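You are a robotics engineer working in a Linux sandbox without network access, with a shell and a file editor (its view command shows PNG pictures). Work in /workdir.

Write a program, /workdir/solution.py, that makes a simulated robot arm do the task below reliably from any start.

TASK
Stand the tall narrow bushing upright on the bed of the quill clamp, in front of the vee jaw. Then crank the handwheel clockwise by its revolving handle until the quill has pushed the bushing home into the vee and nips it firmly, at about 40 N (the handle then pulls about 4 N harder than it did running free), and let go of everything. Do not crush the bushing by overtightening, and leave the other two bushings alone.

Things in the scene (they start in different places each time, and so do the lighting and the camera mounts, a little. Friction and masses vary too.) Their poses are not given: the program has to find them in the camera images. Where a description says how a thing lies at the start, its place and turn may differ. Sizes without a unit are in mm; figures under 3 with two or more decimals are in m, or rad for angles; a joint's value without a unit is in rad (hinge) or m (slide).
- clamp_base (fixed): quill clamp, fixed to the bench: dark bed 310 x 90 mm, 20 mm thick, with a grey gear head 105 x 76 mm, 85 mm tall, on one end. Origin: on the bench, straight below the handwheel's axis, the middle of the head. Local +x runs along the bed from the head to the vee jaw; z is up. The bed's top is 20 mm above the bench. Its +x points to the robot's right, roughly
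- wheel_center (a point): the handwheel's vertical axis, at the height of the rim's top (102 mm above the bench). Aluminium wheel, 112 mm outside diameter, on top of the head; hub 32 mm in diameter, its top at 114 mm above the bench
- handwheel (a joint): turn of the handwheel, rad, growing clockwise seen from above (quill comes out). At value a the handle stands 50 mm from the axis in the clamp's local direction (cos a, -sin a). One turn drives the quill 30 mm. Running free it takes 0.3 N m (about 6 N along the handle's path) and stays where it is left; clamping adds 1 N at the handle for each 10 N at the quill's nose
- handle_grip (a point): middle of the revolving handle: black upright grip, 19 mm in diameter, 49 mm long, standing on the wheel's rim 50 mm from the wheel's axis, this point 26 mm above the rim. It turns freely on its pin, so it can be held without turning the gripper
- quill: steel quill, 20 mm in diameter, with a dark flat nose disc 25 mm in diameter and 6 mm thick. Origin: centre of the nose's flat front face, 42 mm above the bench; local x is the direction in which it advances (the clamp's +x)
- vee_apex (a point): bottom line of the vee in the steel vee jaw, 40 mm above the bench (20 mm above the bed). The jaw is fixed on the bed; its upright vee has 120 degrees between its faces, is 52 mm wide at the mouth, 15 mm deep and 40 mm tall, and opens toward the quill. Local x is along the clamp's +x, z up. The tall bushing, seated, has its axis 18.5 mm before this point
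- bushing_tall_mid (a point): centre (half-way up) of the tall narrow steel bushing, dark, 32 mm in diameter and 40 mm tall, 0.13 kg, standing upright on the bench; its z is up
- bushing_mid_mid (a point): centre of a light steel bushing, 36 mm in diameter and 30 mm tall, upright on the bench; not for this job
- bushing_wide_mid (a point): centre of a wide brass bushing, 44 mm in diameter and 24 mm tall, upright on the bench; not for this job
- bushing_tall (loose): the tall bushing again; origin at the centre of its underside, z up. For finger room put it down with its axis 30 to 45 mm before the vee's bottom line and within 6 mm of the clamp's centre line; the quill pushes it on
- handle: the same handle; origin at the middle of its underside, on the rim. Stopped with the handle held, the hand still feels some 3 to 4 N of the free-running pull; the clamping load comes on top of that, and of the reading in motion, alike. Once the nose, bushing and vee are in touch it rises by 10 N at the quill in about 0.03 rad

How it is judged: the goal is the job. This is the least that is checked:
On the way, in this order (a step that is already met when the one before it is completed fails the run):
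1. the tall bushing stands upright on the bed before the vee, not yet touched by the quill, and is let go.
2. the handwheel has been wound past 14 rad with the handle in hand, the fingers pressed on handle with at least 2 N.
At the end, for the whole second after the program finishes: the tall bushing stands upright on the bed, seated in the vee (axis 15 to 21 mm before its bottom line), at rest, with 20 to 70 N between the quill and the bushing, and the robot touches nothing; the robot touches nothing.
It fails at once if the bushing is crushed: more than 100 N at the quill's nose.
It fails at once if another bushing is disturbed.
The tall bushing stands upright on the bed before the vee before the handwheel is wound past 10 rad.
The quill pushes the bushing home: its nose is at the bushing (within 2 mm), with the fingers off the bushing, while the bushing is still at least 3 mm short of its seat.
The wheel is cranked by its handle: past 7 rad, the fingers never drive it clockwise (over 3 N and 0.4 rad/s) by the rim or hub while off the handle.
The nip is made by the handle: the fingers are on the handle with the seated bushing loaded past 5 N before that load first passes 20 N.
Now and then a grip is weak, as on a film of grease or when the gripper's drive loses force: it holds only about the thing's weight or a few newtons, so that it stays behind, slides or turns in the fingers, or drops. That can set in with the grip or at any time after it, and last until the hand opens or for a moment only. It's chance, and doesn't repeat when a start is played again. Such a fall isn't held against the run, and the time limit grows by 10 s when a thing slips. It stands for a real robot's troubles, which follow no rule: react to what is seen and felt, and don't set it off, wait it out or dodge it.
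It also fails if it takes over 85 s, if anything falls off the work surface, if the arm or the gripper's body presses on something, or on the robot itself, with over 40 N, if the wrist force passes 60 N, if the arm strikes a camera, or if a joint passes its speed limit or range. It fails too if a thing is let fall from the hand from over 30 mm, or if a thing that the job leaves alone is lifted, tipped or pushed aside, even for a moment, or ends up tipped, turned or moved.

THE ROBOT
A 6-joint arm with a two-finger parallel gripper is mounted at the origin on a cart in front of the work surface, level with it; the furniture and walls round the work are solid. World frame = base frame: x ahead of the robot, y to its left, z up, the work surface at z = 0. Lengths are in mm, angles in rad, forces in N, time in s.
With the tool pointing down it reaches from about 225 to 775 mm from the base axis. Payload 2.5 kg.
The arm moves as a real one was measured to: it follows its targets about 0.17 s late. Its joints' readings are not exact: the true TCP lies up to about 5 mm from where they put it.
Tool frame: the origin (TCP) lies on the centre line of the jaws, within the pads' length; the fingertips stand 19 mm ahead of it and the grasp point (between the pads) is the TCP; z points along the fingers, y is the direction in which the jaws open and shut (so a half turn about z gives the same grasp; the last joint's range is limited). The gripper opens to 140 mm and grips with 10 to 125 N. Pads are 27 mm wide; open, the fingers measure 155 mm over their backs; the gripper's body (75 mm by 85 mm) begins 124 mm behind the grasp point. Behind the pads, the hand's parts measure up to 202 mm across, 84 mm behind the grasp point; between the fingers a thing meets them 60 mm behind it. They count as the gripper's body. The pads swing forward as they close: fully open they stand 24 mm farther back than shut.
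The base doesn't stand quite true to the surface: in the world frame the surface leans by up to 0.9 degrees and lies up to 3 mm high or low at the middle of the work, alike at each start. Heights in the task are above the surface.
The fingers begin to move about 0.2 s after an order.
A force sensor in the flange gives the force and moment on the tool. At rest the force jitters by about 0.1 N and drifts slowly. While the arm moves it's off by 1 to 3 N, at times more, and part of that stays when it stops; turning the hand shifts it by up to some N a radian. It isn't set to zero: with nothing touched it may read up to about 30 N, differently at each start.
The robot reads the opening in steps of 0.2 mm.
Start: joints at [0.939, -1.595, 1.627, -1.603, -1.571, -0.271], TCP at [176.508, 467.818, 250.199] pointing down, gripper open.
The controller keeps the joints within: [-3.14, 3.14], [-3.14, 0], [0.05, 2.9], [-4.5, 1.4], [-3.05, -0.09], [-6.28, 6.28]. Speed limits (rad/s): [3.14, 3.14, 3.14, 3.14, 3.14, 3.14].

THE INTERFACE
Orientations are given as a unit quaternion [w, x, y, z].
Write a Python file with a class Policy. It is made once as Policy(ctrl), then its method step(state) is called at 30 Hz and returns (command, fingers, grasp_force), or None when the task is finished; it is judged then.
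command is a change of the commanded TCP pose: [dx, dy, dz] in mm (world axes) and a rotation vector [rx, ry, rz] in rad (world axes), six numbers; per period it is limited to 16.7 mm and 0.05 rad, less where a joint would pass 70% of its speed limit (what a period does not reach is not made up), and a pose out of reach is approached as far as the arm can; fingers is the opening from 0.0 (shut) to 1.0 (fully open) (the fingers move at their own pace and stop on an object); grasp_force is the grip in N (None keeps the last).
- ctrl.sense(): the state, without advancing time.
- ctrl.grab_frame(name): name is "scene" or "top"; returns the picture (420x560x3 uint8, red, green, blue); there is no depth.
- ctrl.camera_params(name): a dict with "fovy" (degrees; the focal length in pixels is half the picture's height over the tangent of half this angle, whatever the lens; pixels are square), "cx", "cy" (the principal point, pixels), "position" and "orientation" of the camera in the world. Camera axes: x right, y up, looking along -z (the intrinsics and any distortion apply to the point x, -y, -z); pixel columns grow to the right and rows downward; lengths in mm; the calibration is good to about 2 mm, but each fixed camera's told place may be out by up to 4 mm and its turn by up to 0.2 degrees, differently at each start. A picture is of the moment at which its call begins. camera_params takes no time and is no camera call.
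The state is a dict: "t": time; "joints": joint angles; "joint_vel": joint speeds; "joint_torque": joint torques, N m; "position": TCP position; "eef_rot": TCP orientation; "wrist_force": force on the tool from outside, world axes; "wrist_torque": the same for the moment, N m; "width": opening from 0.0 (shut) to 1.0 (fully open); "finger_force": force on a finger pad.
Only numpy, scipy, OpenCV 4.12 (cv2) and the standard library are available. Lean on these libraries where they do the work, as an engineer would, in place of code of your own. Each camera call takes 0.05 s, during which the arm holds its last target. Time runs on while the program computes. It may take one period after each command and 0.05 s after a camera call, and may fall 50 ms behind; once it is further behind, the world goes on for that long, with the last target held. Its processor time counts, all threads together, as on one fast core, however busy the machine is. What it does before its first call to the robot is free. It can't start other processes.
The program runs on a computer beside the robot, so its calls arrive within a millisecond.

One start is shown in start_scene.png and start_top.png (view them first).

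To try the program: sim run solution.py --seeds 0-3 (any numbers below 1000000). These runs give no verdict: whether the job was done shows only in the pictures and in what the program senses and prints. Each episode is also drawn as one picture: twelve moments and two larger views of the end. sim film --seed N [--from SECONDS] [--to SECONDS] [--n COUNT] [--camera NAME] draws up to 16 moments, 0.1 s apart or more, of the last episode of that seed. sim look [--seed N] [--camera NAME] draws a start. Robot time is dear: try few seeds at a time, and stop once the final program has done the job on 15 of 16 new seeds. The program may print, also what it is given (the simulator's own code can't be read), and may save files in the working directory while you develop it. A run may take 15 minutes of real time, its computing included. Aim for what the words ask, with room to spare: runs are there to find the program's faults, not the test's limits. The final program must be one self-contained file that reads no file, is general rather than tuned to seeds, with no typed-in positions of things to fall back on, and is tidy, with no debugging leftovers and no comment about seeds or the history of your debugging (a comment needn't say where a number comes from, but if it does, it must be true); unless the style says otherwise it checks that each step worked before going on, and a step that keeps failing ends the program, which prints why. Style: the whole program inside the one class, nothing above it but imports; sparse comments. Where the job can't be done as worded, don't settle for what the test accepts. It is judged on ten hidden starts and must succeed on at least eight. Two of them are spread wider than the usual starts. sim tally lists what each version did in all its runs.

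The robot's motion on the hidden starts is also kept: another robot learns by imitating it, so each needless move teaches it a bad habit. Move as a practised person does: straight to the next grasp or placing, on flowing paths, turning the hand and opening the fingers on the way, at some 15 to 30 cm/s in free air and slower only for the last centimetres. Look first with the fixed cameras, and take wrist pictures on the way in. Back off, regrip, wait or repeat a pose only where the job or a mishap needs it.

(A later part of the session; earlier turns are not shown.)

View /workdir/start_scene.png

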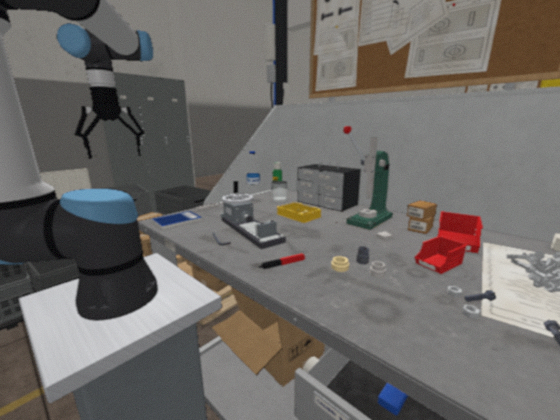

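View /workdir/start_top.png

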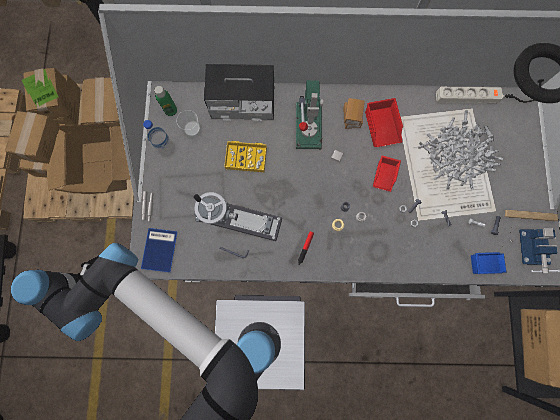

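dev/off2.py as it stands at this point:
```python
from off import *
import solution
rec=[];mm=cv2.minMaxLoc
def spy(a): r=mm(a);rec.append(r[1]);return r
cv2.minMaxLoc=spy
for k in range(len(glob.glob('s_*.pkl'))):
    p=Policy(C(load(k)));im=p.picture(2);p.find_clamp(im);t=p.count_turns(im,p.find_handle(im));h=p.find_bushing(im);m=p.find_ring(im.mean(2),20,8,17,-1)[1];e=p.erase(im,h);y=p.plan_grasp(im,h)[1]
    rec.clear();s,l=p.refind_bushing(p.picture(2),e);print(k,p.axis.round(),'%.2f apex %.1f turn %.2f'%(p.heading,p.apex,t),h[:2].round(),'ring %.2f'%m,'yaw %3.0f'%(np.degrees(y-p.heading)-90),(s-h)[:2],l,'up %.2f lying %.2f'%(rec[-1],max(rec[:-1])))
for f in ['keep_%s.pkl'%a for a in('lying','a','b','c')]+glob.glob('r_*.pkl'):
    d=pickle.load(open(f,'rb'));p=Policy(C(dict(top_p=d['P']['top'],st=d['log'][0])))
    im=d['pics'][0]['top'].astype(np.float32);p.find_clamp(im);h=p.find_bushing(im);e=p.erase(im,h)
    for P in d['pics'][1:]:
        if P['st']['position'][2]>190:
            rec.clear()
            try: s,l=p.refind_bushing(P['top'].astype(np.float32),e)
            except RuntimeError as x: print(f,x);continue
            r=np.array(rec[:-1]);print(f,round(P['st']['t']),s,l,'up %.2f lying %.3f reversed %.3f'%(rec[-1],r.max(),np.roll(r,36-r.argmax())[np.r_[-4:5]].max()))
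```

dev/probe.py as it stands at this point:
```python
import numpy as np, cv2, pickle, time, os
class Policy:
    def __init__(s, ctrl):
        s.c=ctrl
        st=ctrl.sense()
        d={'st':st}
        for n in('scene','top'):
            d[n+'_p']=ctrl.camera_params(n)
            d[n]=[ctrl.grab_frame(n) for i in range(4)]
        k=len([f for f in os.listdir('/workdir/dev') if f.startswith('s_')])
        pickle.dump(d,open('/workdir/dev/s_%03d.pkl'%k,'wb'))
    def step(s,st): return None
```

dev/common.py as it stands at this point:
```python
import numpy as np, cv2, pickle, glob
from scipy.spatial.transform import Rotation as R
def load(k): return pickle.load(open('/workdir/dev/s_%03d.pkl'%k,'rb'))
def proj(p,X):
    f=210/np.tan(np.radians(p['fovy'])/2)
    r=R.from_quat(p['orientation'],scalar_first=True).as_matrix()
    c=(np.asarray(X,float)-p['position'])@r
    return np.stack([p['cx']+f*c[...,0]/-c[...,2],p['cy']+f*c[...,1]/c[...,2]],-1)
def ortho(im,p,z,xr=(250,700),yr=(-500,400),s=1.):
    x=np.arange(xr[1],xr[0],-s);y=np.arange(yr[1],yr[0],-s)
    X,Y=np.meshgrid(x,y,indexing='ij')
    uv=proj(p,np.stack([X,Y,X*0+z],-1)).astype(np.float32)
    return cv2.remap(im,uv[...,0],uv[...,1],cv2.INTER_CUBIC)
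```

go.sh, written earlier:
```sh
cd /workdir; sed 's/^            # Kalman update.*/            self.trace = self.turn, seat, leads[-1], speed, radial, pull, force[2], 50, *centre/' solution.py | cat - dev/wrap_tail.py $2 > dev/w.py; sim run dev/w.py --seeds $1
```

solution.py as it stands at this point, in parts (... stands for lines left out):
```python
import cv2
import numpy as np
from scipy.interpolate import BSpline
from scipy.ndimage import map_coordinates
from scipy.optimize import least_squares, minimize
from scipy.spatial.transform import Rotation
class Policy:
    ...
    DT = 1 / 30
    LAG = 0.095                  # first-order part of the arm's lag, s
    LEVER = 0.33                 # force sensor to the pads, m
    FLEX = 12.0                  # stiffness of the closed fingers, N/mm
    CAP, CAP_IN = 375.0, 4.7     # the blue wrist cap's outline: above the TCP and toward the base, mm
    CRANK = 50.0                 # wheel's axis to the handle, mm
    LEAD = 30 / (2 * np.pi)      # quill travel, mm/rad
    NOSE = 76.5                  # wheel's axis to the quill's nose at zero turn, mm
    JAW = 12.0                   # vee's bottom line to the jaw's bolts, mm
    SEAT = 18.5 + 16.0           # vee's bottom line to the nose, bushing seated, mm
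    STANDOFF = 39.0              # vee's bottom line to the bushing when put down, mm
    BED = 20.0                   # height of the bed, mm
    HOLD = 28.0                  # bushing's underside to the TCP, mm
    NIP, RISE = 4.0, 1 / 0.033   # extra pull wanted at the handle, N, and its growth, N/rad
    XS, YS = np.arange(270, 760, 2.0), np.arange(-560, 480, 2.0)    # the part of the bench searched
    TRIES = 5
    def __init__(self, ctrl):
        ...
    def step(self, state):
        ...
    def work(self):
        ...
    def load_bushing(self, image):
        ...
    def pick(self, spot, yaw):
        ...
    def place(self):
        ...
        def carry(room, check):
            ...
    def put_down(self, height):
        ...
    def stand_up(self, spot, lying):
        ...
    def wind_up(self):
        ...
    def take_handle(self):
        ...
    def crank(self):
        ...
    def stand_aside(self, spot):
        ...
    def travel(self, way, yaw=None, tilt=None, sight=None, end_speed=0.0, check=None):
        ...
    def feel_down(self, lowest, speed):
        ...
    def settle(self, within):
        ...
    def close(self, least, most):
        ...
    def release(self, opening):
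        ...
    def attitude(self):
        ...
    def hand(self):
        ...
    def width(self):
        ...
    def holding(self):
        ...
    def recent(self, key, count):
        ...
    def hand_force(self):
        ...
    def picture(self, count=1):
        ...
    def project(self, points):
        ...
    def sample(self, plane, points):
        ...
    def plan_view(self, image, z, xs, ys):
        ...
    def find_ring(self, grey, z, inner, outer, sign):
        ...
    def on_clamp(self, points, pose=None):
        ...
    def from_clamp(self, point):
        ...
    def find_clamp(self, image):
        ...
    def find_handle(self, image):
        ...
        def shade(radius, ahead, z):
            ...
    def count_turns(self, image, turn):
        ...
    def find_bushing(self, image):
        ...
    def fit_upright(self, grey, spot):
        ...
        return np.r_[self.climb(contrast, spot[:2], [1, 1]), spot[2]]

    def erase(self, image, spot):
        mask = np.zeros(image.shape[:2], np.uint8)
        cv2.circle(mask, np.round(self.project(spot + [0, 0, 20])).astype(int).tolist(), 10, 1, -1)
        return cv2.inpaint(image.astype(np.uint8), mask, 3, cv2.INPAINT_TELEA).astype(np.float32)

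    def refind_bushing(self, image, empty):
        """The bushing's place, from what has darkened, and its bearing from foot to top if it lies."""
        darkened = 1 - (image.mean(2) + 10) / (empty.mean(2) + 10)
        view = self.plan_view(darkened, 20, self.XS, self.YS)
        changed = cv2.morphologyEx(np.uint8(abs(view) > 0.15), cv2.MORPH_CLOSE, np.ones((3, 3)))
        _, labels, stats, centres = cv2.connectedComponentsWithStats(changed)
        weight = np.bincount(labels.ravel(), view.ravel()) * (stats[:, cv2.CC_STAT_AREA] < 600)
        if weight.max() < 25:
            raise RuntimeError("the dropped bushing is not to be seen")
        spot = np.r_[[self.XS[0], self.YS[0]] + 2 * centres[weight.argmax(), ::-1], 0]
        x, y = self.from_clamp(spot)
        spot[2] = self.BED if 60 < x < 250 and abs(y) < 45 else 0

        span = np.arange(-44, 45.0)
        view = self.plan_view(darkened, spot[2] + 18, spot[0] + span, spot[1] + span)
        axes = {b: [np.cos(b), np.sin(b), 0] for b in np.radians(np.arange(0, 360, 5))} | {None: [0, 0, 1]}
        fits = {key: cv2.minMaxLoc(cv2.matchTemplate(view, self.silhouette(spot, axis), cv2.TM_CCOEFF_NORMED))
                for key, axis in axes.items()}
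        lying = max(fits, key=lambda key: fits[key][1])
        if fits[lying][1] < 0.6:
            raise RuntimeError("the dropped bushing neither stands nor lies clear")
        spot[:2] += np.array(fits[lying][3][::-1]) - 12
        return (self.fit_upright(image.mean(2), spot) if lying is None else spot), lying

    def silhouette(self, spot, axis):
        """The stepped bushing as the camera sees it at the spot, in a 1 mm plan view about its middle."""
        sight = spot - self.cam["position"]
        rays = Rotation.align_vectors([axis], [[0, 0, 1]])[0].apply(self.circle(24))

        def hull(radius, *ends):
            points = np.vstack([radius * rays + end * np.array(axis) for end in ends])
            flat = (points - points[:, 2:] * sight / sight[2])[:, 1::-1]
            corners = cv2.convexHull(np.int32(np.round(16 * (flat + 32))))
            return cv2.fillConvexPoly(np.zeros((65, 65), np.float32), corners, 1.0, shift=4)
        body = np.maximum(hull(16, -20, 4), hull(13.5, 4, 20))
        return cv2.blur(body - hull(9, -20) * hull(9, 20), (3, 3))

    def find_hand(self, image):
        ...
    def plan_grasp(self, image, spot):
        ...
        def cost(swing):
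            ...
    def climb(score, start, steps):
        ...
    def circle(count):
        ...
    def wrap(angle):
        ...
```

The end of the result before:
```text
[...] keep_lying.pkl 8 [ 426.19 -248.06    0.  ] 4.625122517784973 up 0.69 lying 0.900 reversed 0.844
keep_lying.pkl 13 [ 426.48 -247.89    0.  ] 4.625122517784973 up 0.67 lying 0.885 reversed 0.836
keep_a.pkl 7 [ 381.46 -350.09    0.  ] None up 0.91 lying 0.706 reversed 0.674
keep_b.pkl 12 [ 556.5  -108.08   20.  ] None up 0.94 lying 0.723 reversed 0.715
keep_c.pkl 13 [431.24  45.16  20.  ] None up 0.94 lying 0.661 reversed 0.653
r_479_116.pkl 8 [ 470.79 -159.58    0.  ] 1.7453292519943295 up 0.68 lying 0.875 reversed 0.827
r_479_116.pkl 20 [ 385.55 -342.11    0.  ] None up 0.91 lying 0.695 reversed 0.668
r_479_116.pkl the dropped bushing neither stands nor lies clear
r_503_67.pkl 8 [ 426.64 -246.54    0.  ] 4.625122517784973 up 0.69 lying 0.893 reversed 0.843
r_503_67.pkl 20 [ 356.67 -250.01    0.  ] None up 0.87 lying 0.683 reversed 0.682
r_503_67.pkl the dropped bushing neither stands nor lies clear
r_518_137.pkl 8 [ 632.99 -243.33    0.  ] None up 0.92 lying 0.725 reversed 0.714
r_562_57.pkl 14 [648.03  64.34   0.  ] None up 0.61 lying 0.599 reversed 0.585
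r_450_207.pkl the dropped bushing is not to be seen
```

```bash
cd /workdir; sed -i 's/if fits\[lying\]\[1\] < 0.6:/if fits[lying][1] < 0.7:/' solution.py; cat > dev/stay.py <<'E'

B2=Policy
class Policy(B2):
    t0=None
    def step(s,st):
        r=super().step(st)
        if r is None: return r
        if s.t0 is None and st['finger_force']>10: s.t0=st['t']+.1
        if s.t0 and 0<st['t']-s.t0<.35: return r[0],max(r[1],33/140),r[2]
        return r
E
sh dev/go.sh 100 dev/stay.py | grep -v offset; sim run solution.py --seeds 300-307
```

```text
seed 100: ran (27.88 s)
  peaks (forces smoothed over 0.04 s; joint_speed as a share of its limit): {'wrist_N': 12.88, 'joint_speed': 0.32}
  printed:
    The bushing slipped in the fingers
    Nipped at about 41 N
    log 545_136 t 26.5 apex 208.1
seed 100 drawn, picture: /workdir/pics/film_92_100.png
1 run
seed 300: ran (20.3 s)
  peaks (forces smoothed over 0.04 s; joint_speed as a share of its limit): {'wrist_N': 13.41, 'joint_speed': 0.27}
  printed:
    Nipped at about 40 N
seed 301: ran (22.87 s)
  peaks (forces smoothed over 0.04 s; joint_speed as a share of its limit): {'wrist_N': 11.22, 'joint_speed': 0.41}
  printed:
    Nipped at about 37 N
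seed 302: ran (8.65 s)
  peaks (forces smoothed over 0.04 s; joint_speed as a share of its limit): {'wrist_N': 7.95, 'joint_speed': 0.54}
  printed:
    The bushing slipped in the fingers
    Giving up: the dropped bushing neither stands nor lies clear
seed 303: ran (22.87 s)
  peaks (forces smoothed over 0.04 s; joint_speed as a share of its limit): {'wrist_N': 14.34, 'joint_speed': 0.3}
  printed:
    Nipped at about 37 N
seed 304: ran (10.55 s)
  peaks (forces smoothed over 0.04 s; joint_speed as a share of its limit): {'wrist_N': 11.53, 'joint_speed': 0.38}
  printed:
    The bushing slipped in the fingers
    Giving up: the dropped bushing neither stands nor lies clear
seed 305: ran (21.67 s)
  peaks (forces smoothed over 0.04 s; joint_speed as a share of its limit): {'wrist_N': 13.78, 'joint_speed': 0.32}
  printed:
    Nipped at about 41 N
seed 306: ran (23.7 s)
  peaks (forces smoothed over 0.04 s; joint_speed as a share of its limit): {'wrist_N': 13.73, 'joint_speed': 0.32}
  printed:
    Nipped at about 40 N
seed 307: ran (22.77 s)
  peaks (forces smoothed over 0.04 s; joint_speed as a share of its limit): {'wrist_N': 14.03, 'joint_speed': 0.34}
  printed:
    Nipped at about 36 N
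seed 300 drawn, picture: /workdir/pics/film_100_300.png
seed 301 drawn, picture: /workdir/pics/film_100_301.png
seed 302 drawn, picture: /workdir/pics/film_100_302.png
seed 303 drawn, picture: /workdir/pics/film_100_303.png
seed 304 drawn, picture: /workdir/pics/film_100_304.png
seed 305 drawn, picture: /workdir/pics/film_100_305.png
seed 306 drawn, picture: /workdir/pics/film_100_306.png
seed 307 drawn, picture: /workdir/pics/film_100_307.png
8 run
```

View /workdir/pics/film_100_302.png

View /workdir/pics/film_100_304.png

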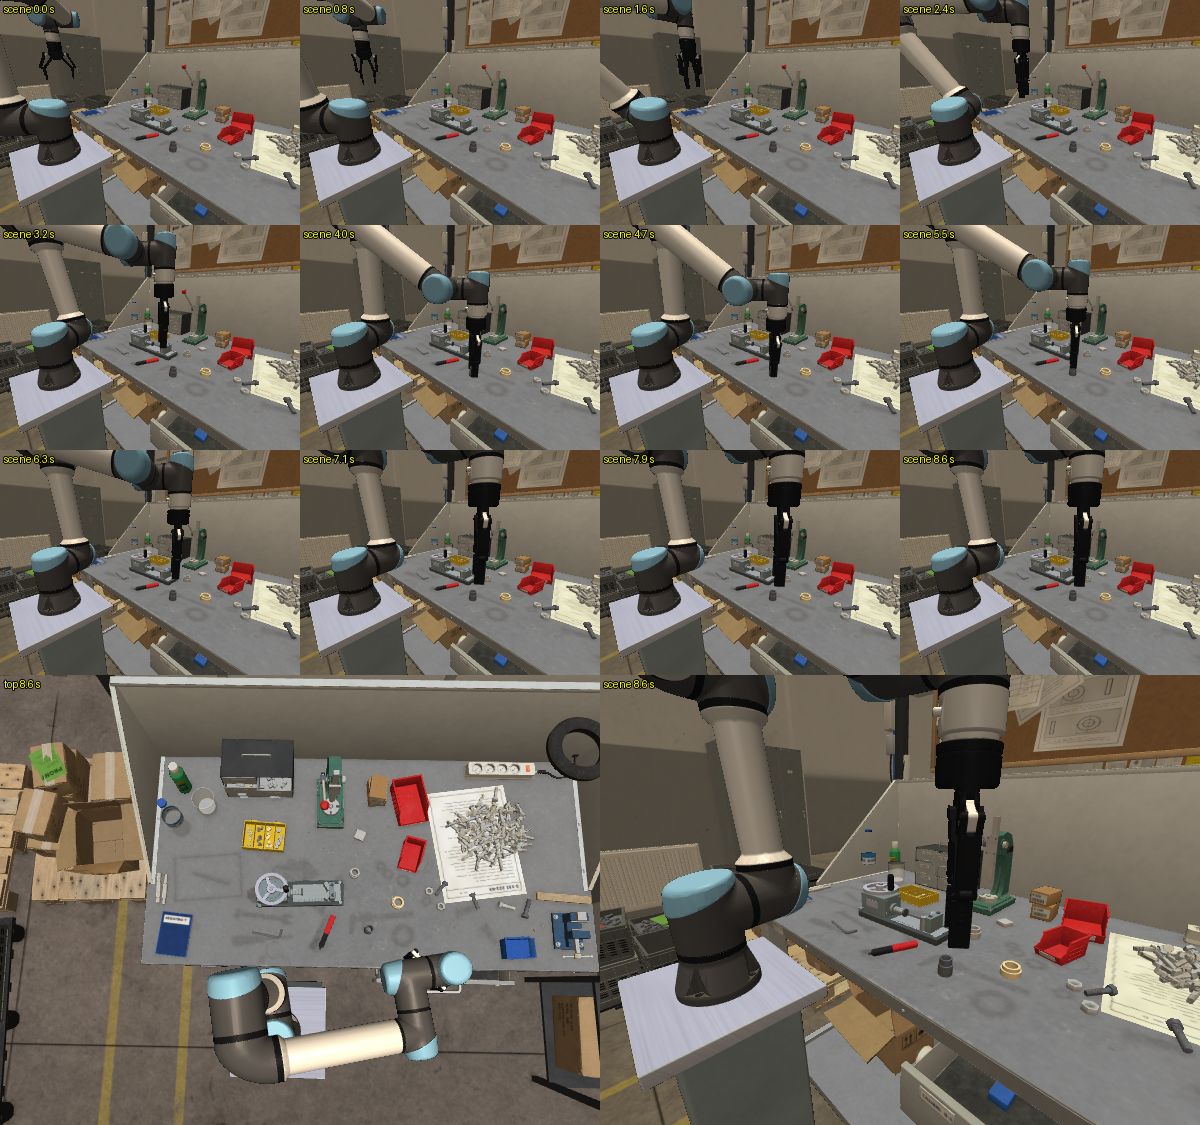

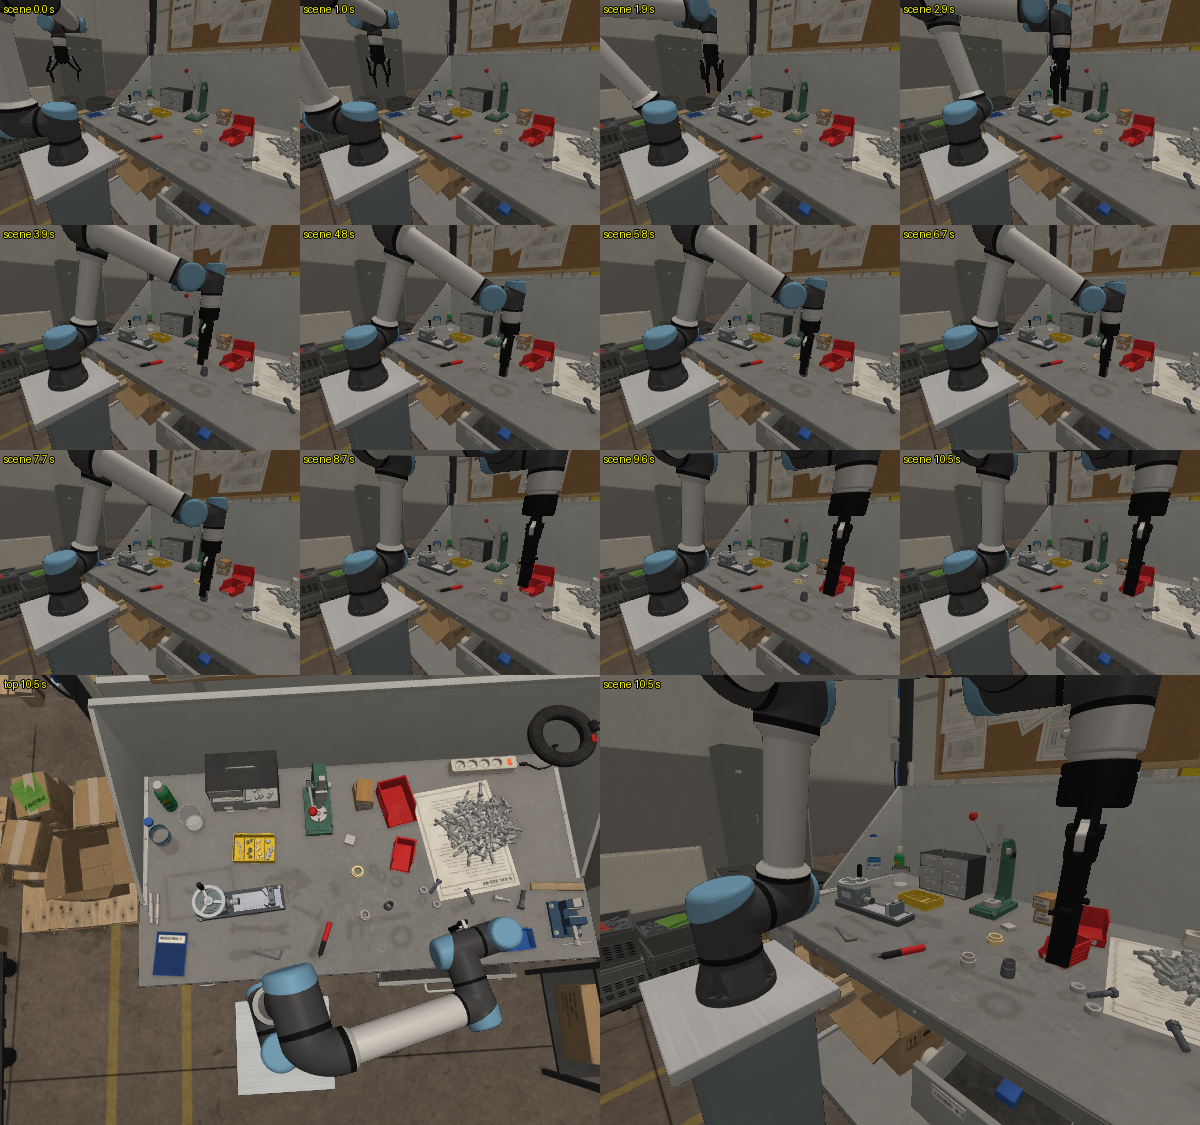

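```bash
cd /workdir; python3 - <<'E'
s=open('solution.py').read()
def between(a,b,new):
    global s
    i=s.index(a);j=s.index(b,i);s=s[:i]+new+s[j:]
between("    def refind_bushing","    def silhouette",'''    def refind_bushing(self, image, empty):
        """The bushing's place, from what has darkened, and its bearing from foot to top if it lies."""
        ratio = (image.mean(2) + 10) / (empty.mean(2) + 10)
        darkened = 1 - ratio / np.median(ratio)
        view = self.plan_view(darkened, 20, self.XS, self.YS)
        changed = cv2.morphologyEx(np.uint8(abs(view) > 0.15), cv2.MORPH_CLOSE, np.ones((3, 3)))
        _, labels, stats, centres = cv2.connectedComponentsWithStats(changed)
        likely = (np.bincount(labels.ravel(), view.ravel()) > 20) & (stats[:, cv2.CC_STAT_AREA] < 700)
        fits = [self.fit_silhouette(darkened, [self.XS[0], self.YS[0]] + 2 * c[::-1]) for c in centres[likely]]
        match, spot, lying = max(fits, key=lambda fit: fit[0], default=(0, None, None))
        if match < 0.7:
            raise RuntimeError("the dropped bushing is not to be seen")
        return (self.fit_upright(image.mean(2), spot) if lying is None else spot), lying

    def fit_silhouette(self, darkened, near):
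        x, y = self.from_clamp(np.r_[near, 0])
        spot = np.r_[near, self.BED if 60 < x < 250 and abs(y) < 45 else 0]
        span = np.arange(-44, 45.0)
        view = self.plan_view(darkened, spot[2] + 18, spot[0] + span, spot[1] + span)
        axes = {b: [np.cos(b), np.sin(b), 0] for b in np.radians(np.arange(0, 360, 5))} | {None: [0, 0, 1]}
        fits = {key: cv2.minMaxLoc(cv2.matchTemplate(view, self.silhouette(spot, axis), cv2.TM_CCOEFF_NORMED))
                for key, axis in axes.items()}
        lying = max(fits, key=lambda key: fits[key][1])
        _, match, _, (column, row) = fits[lying]
        return match, spot + [row - 12, column - 12, 0], lying

''')
open('solution.py','w').write(s)
E
cat >> dev/stay.py <<'E'
    def fit_silhouette(s,*a):
        r=super().fit_silhouette(*a);print('cand',r);return r
E
sh dev/go.sh 302,304 dev/stay.py | grep -v offset; cd dev; python3 off2.py | awk '{print $0}' | grep -v "None up 0.[89]"
```

```text
seed 302: ran (24.82 s, 0.07 s of it while the program computed)
  peaks (forces smoothed over 0.04 s; joint_speed as a share of its limit): {'wrist_N': 11.93, 'joint_speed': 0.54}
  printed:
    The bushing slipped in the fingers
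    cand (0.5850855112075806, array([ 262.35220126, -530.10062893,    0.        ]), np.float64(5.061454830783556))
    cand (0.8708023428916931, array([ 350.88444444, -314.32      ,    0.        ]), None)
    Nipped at about 41 N
    log 480_31 t 23.4 apex 195.7
seed 304: ran (28.02 s, 0.07 s of it while the program computed)
  peaks (forces smoothed over 0.04 s; joint_speed as a share of its limit): {'wrist_N': 13.21, 'joint_speed': 0.38}
  printed:
    The bushing slipped in the fingers
    cand (0.6461353302001953, array([ 281.88273616, -525.        ,    0.        ]), np.float64(6.19591884457987))
    cand (0.9188991785049438, array([ 445.35862069, -390.06896552,    0.        ]), None)
    Nipped at about 44 N
    log 482_228 t 26.6 apex 195.7
seed 302 drawn, picture: /workdir/pics/film_102_302.png
seed 304 drawn, picture: /workdir/pics/film_102_304.png
2 run
keep_lying.pkl 8 [ 426.86 -247.81    0.  ] 4.625122517784973 up 0.69 lying 0.896 reversed 0.842
keep_lying.pkl 13 [ 426.41 -247.88    0.  ] 4.625122517784973 up 0.67 lying 0.884 reversed 0.836
r_479_116.pkl 8 [ 470.47 -159.67    0.  ] 1.7453292519943295 up 0.68 lying 0.877 reversed 0.827
r_479_116.pkl the dropped bushing is not to be seen
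r_503_67.pkl 8 [ 426.45 -246.59    0.  ] 4.625122517784973 up 0.69 lying 0.894 reversed 0.843
r_503_67.pkl the dropped bushing is not to be seen
r_562_57.pkl the dropped bushing is not to be seen
r_450_207.pkl the dropped bushing is not to be seen
```

```bash
cd /workdir; python3 - <<'E'
s=open('solution.py').read()
a="        fits = [self.fit_silhouette("
s=s.replace(a,"        likely[labels[[0, -1]]] = likely[labels[:, [0, -1]]] = False    # the arm reaches in from outside\n"+a)
open('solution.py','w').write(s)
E
(cd dev; python3 off2.py | grep -c "None up 0.[89]"); md5sum solution.py; sim run solution.py --seeds 400-407 | grep -v "printed:"
```

```text
66
f2771e3eb2cc7f2a778549d94f18a0cb  solution.py
seed 400: ran (19.9 s)
  peaks (forces smoothed over 0.04 s; joint_speed as a share of its limit): {'wrist_N': 12.33, 'joint_speed': 0.26}
    Nipped at about 43 N
seed 401: ran (28.48 s)
  peaks (forces smoothed over 0.04 s; joint_speed as a share of its limit): {'wrist_N': 27.08, 'joint_speed': 0.4}
    The bushing slipped in the fingers
    Nipped at about 38 N
seed 402: stopped at 3.21 s: the arm or the gripper's body pressed on something with over 40 N (gripper body/arm wrist3 on arbor_press_c28) (3.21 s)
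  peaks (forces smoothed over 0.04 s; joint_speed as a share of its limit): {'wrist_N': 68.52, 'joint_speed': 0.21}
    The hand bumped into something
seed 403: ran (22.52 s, 0.05 s of it while the program computed)
  peaks (forces smoothed over 0.04 s; joint_speed as a share of its limit): {'wrist_N': 11.53, 'joint_speed': 0.37}
    Nipped at about 39 N
seed 404: ran (21.9 s)
  peaks (forces smoothed over 0.04 s; joint_speed as a share of its limit): {'wrist_N': 11.64, 'joint_speed': 0.29}
    Nipped at about 39 N
seed 405: stopped at 7.34 s: the force at the wrist passed 60 N (7.34 s)
  peaks (forces smoothed over 0.04 s; joint_speed as a share of its limit): {'wrist_N': 69.88, 'joint_speed': 0.3}
    The hand bumped into something
    The hand bumped into something
seed 406: ran (28.75 s)
  peaks (forces smoothed over 0.04 s; joint_speed as a share of its limit): {'wrist_N': 18.52, 'joint_speed': 0.34}
    The bushing slipped in the fingers
    Nipped at about 39 N
seed 407: ran (21.8 s)
  peaks (forces smoothed over 0.04 s; joint_speed as a share of its limit): {'wrist_N': 17.93, 'joint_speed': 0.33}
    Nipped at about 41 N
seed 400 drawn, picture: /workdir/pics/film_110_400.png
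seed 401 drawn, picture: /workdir/pics/film_110_401.png
seed 402 drawn, picture: /workdir/pics/film_110_402.png
seed 403 drawn, picture: /workdir/pics/film_110_403.png
seed 404 drawn, picture: /workdir/pics/film_110_404.png
seed 405 drawn, picture: /workdir/pics/film_110_405.png
seed 406 drawn, picture: /workdir/pics/film_110_406.png
seed 407 drawn, picture: /workdir/pics/film_110_407.png
8 run
```

View /workdir/pics/film_110_402.png

View /workdir/pics/film_110_405.png

```bash
cd /workdir; sim run dev/probe.py --seeds 402 | grep -c ran; sim run dev/probe.py --seeds 405 | grep -c ran; cd dev; python3 off2.py | grep -E "^5[78]"; python3 -c "
from common import *
import numpy as np
T=[];S=[]
for k in (57,58,10):
    d=load(k);T.append(cv2.resize(np.mean(d['top'],0)[60:210,250:380].astype(np.uint8),None,fx=5,fy=5,interpolation=cv2.INTER_CUBIC));S.append(cv2.resize(np.mean(d['scene'],0)[110:260,300:430].astype(np.uint8),None,fx=5,fy=5,interpolation=cv2.INTER_CUBIC))
cv2.imwrite('z.png',np.vstack([np.hstack(T),np.hstack(S)])[...,::-1])"
```

View /workdir/dev/z.png

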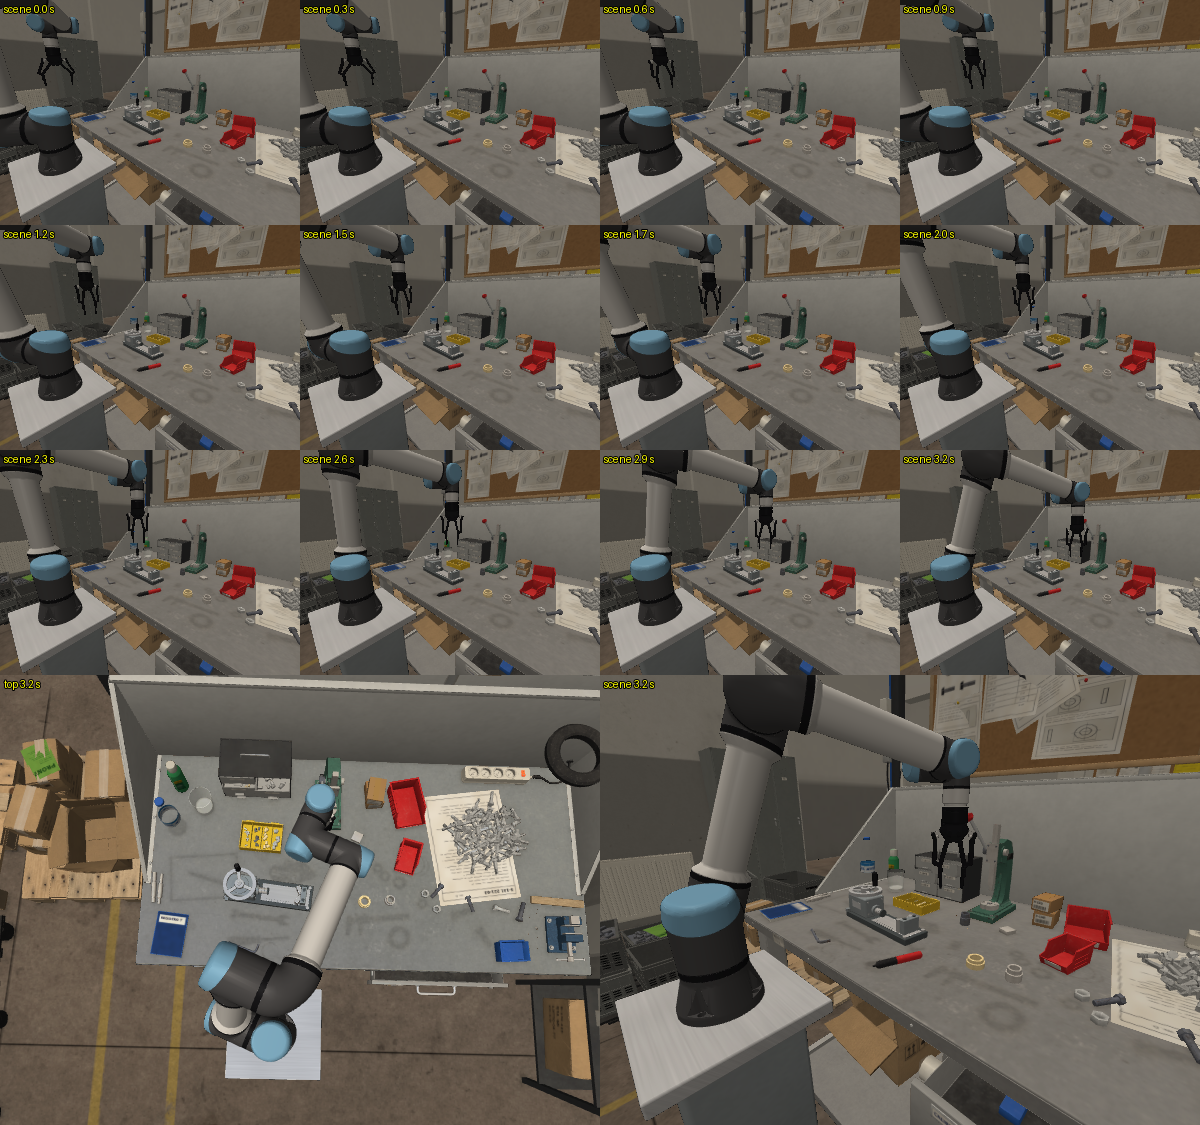

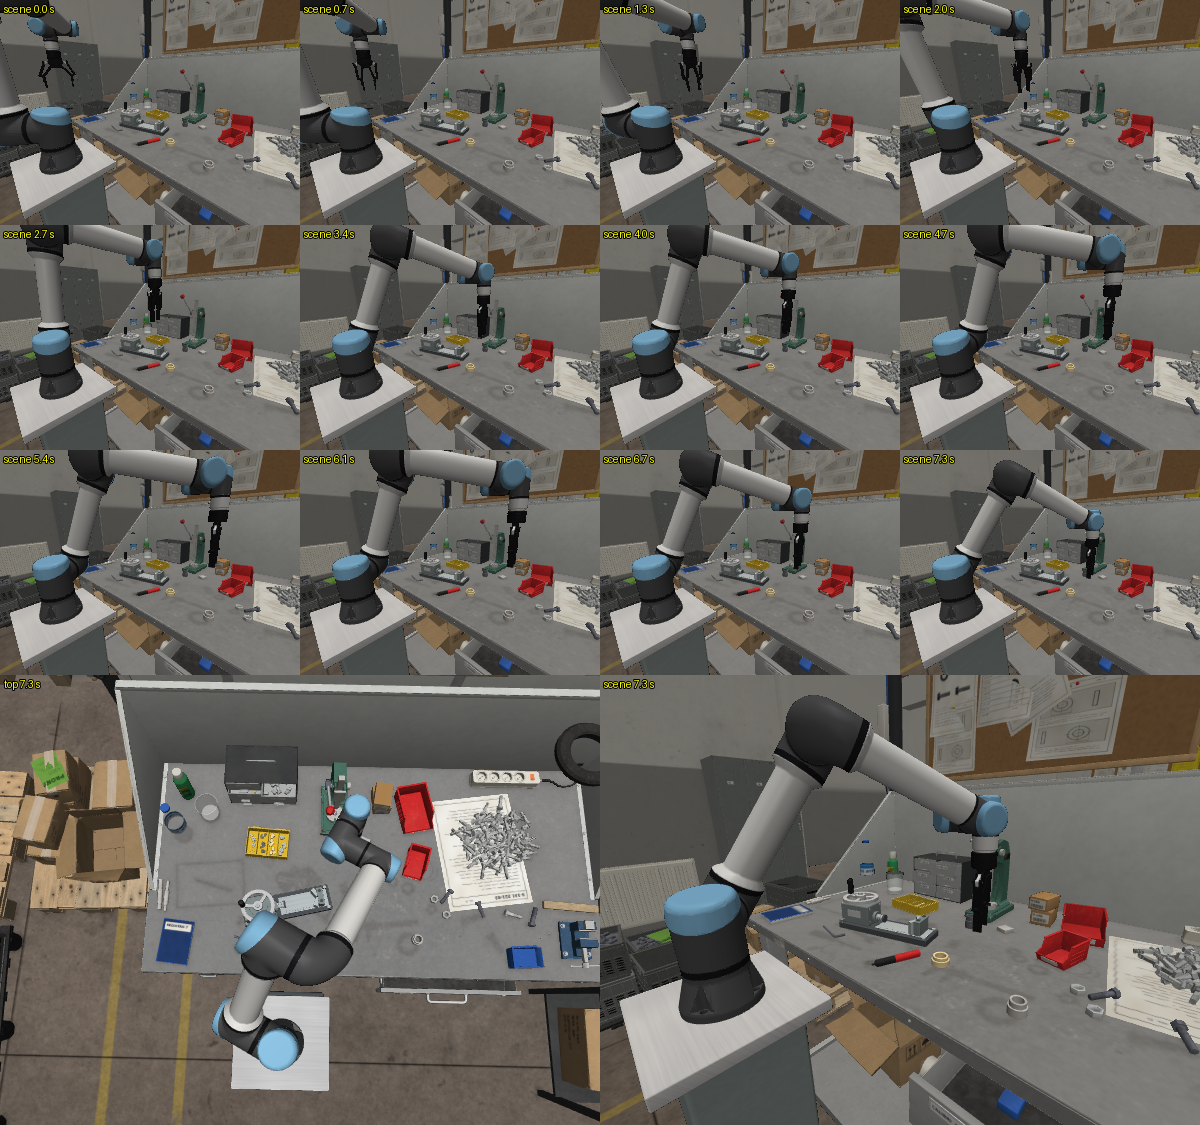

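```text
1
1
57 [490. 133.] -1.69 apex 206.5 turn 4.48 [ 664. -149.] ring 0.78 yaw -40 [ 0.11 -0.  ] None up 0.93 lying 0.76
58 [439.  80.] -1.35 apex 202.0 turn 3.36 [ 658. -190.] ring 0.77 yaw   0 [0.03 0.01] None up 0.91 lying 0.75
```

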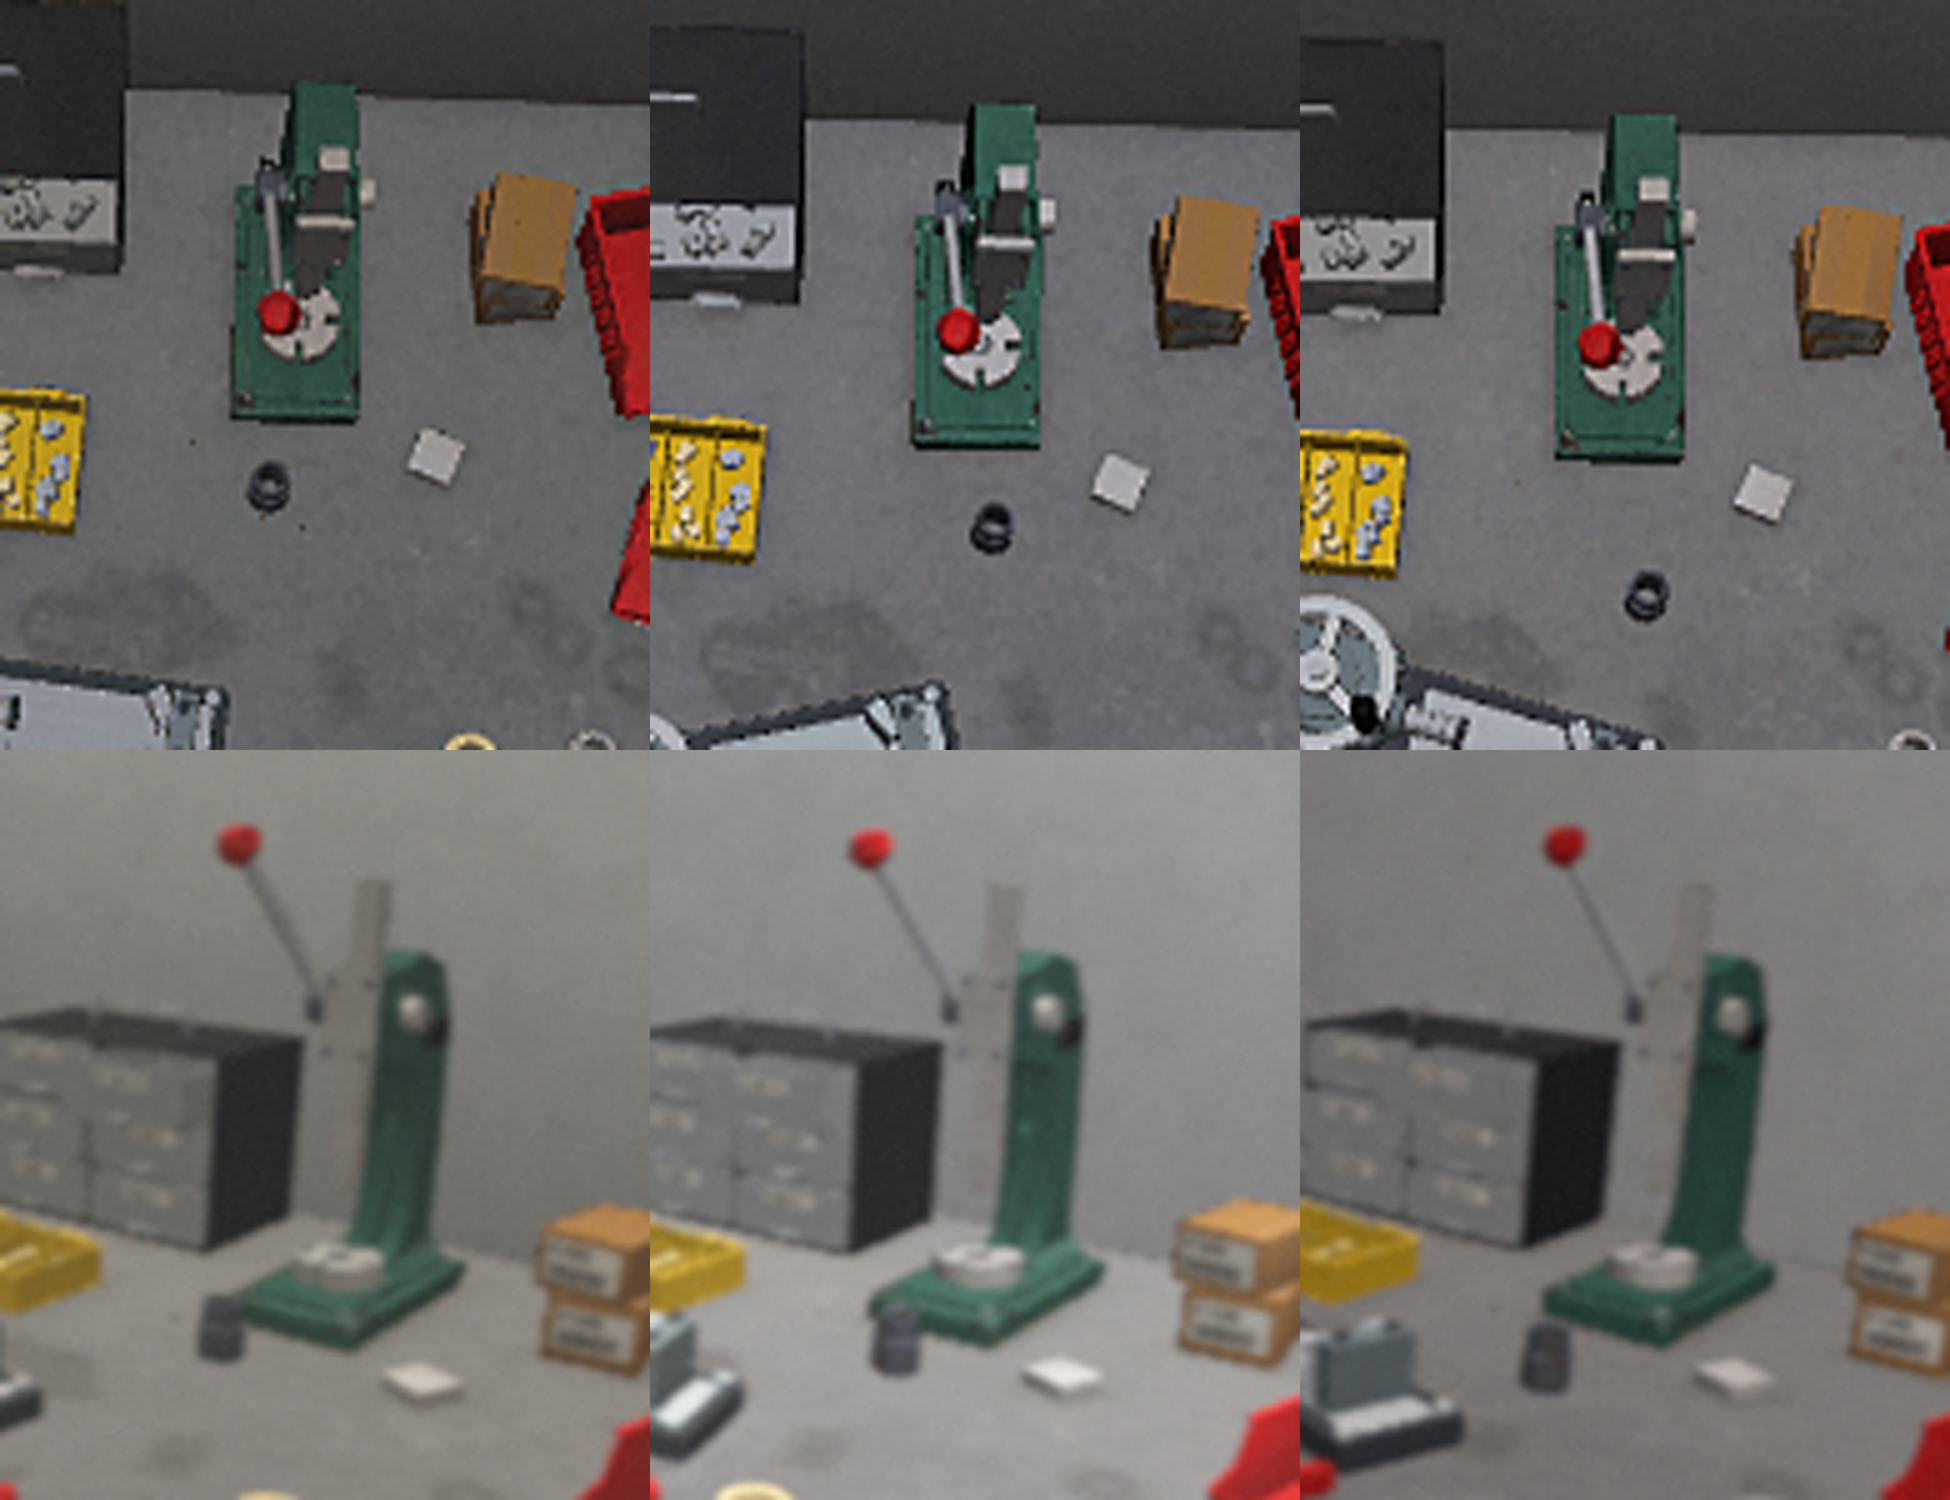

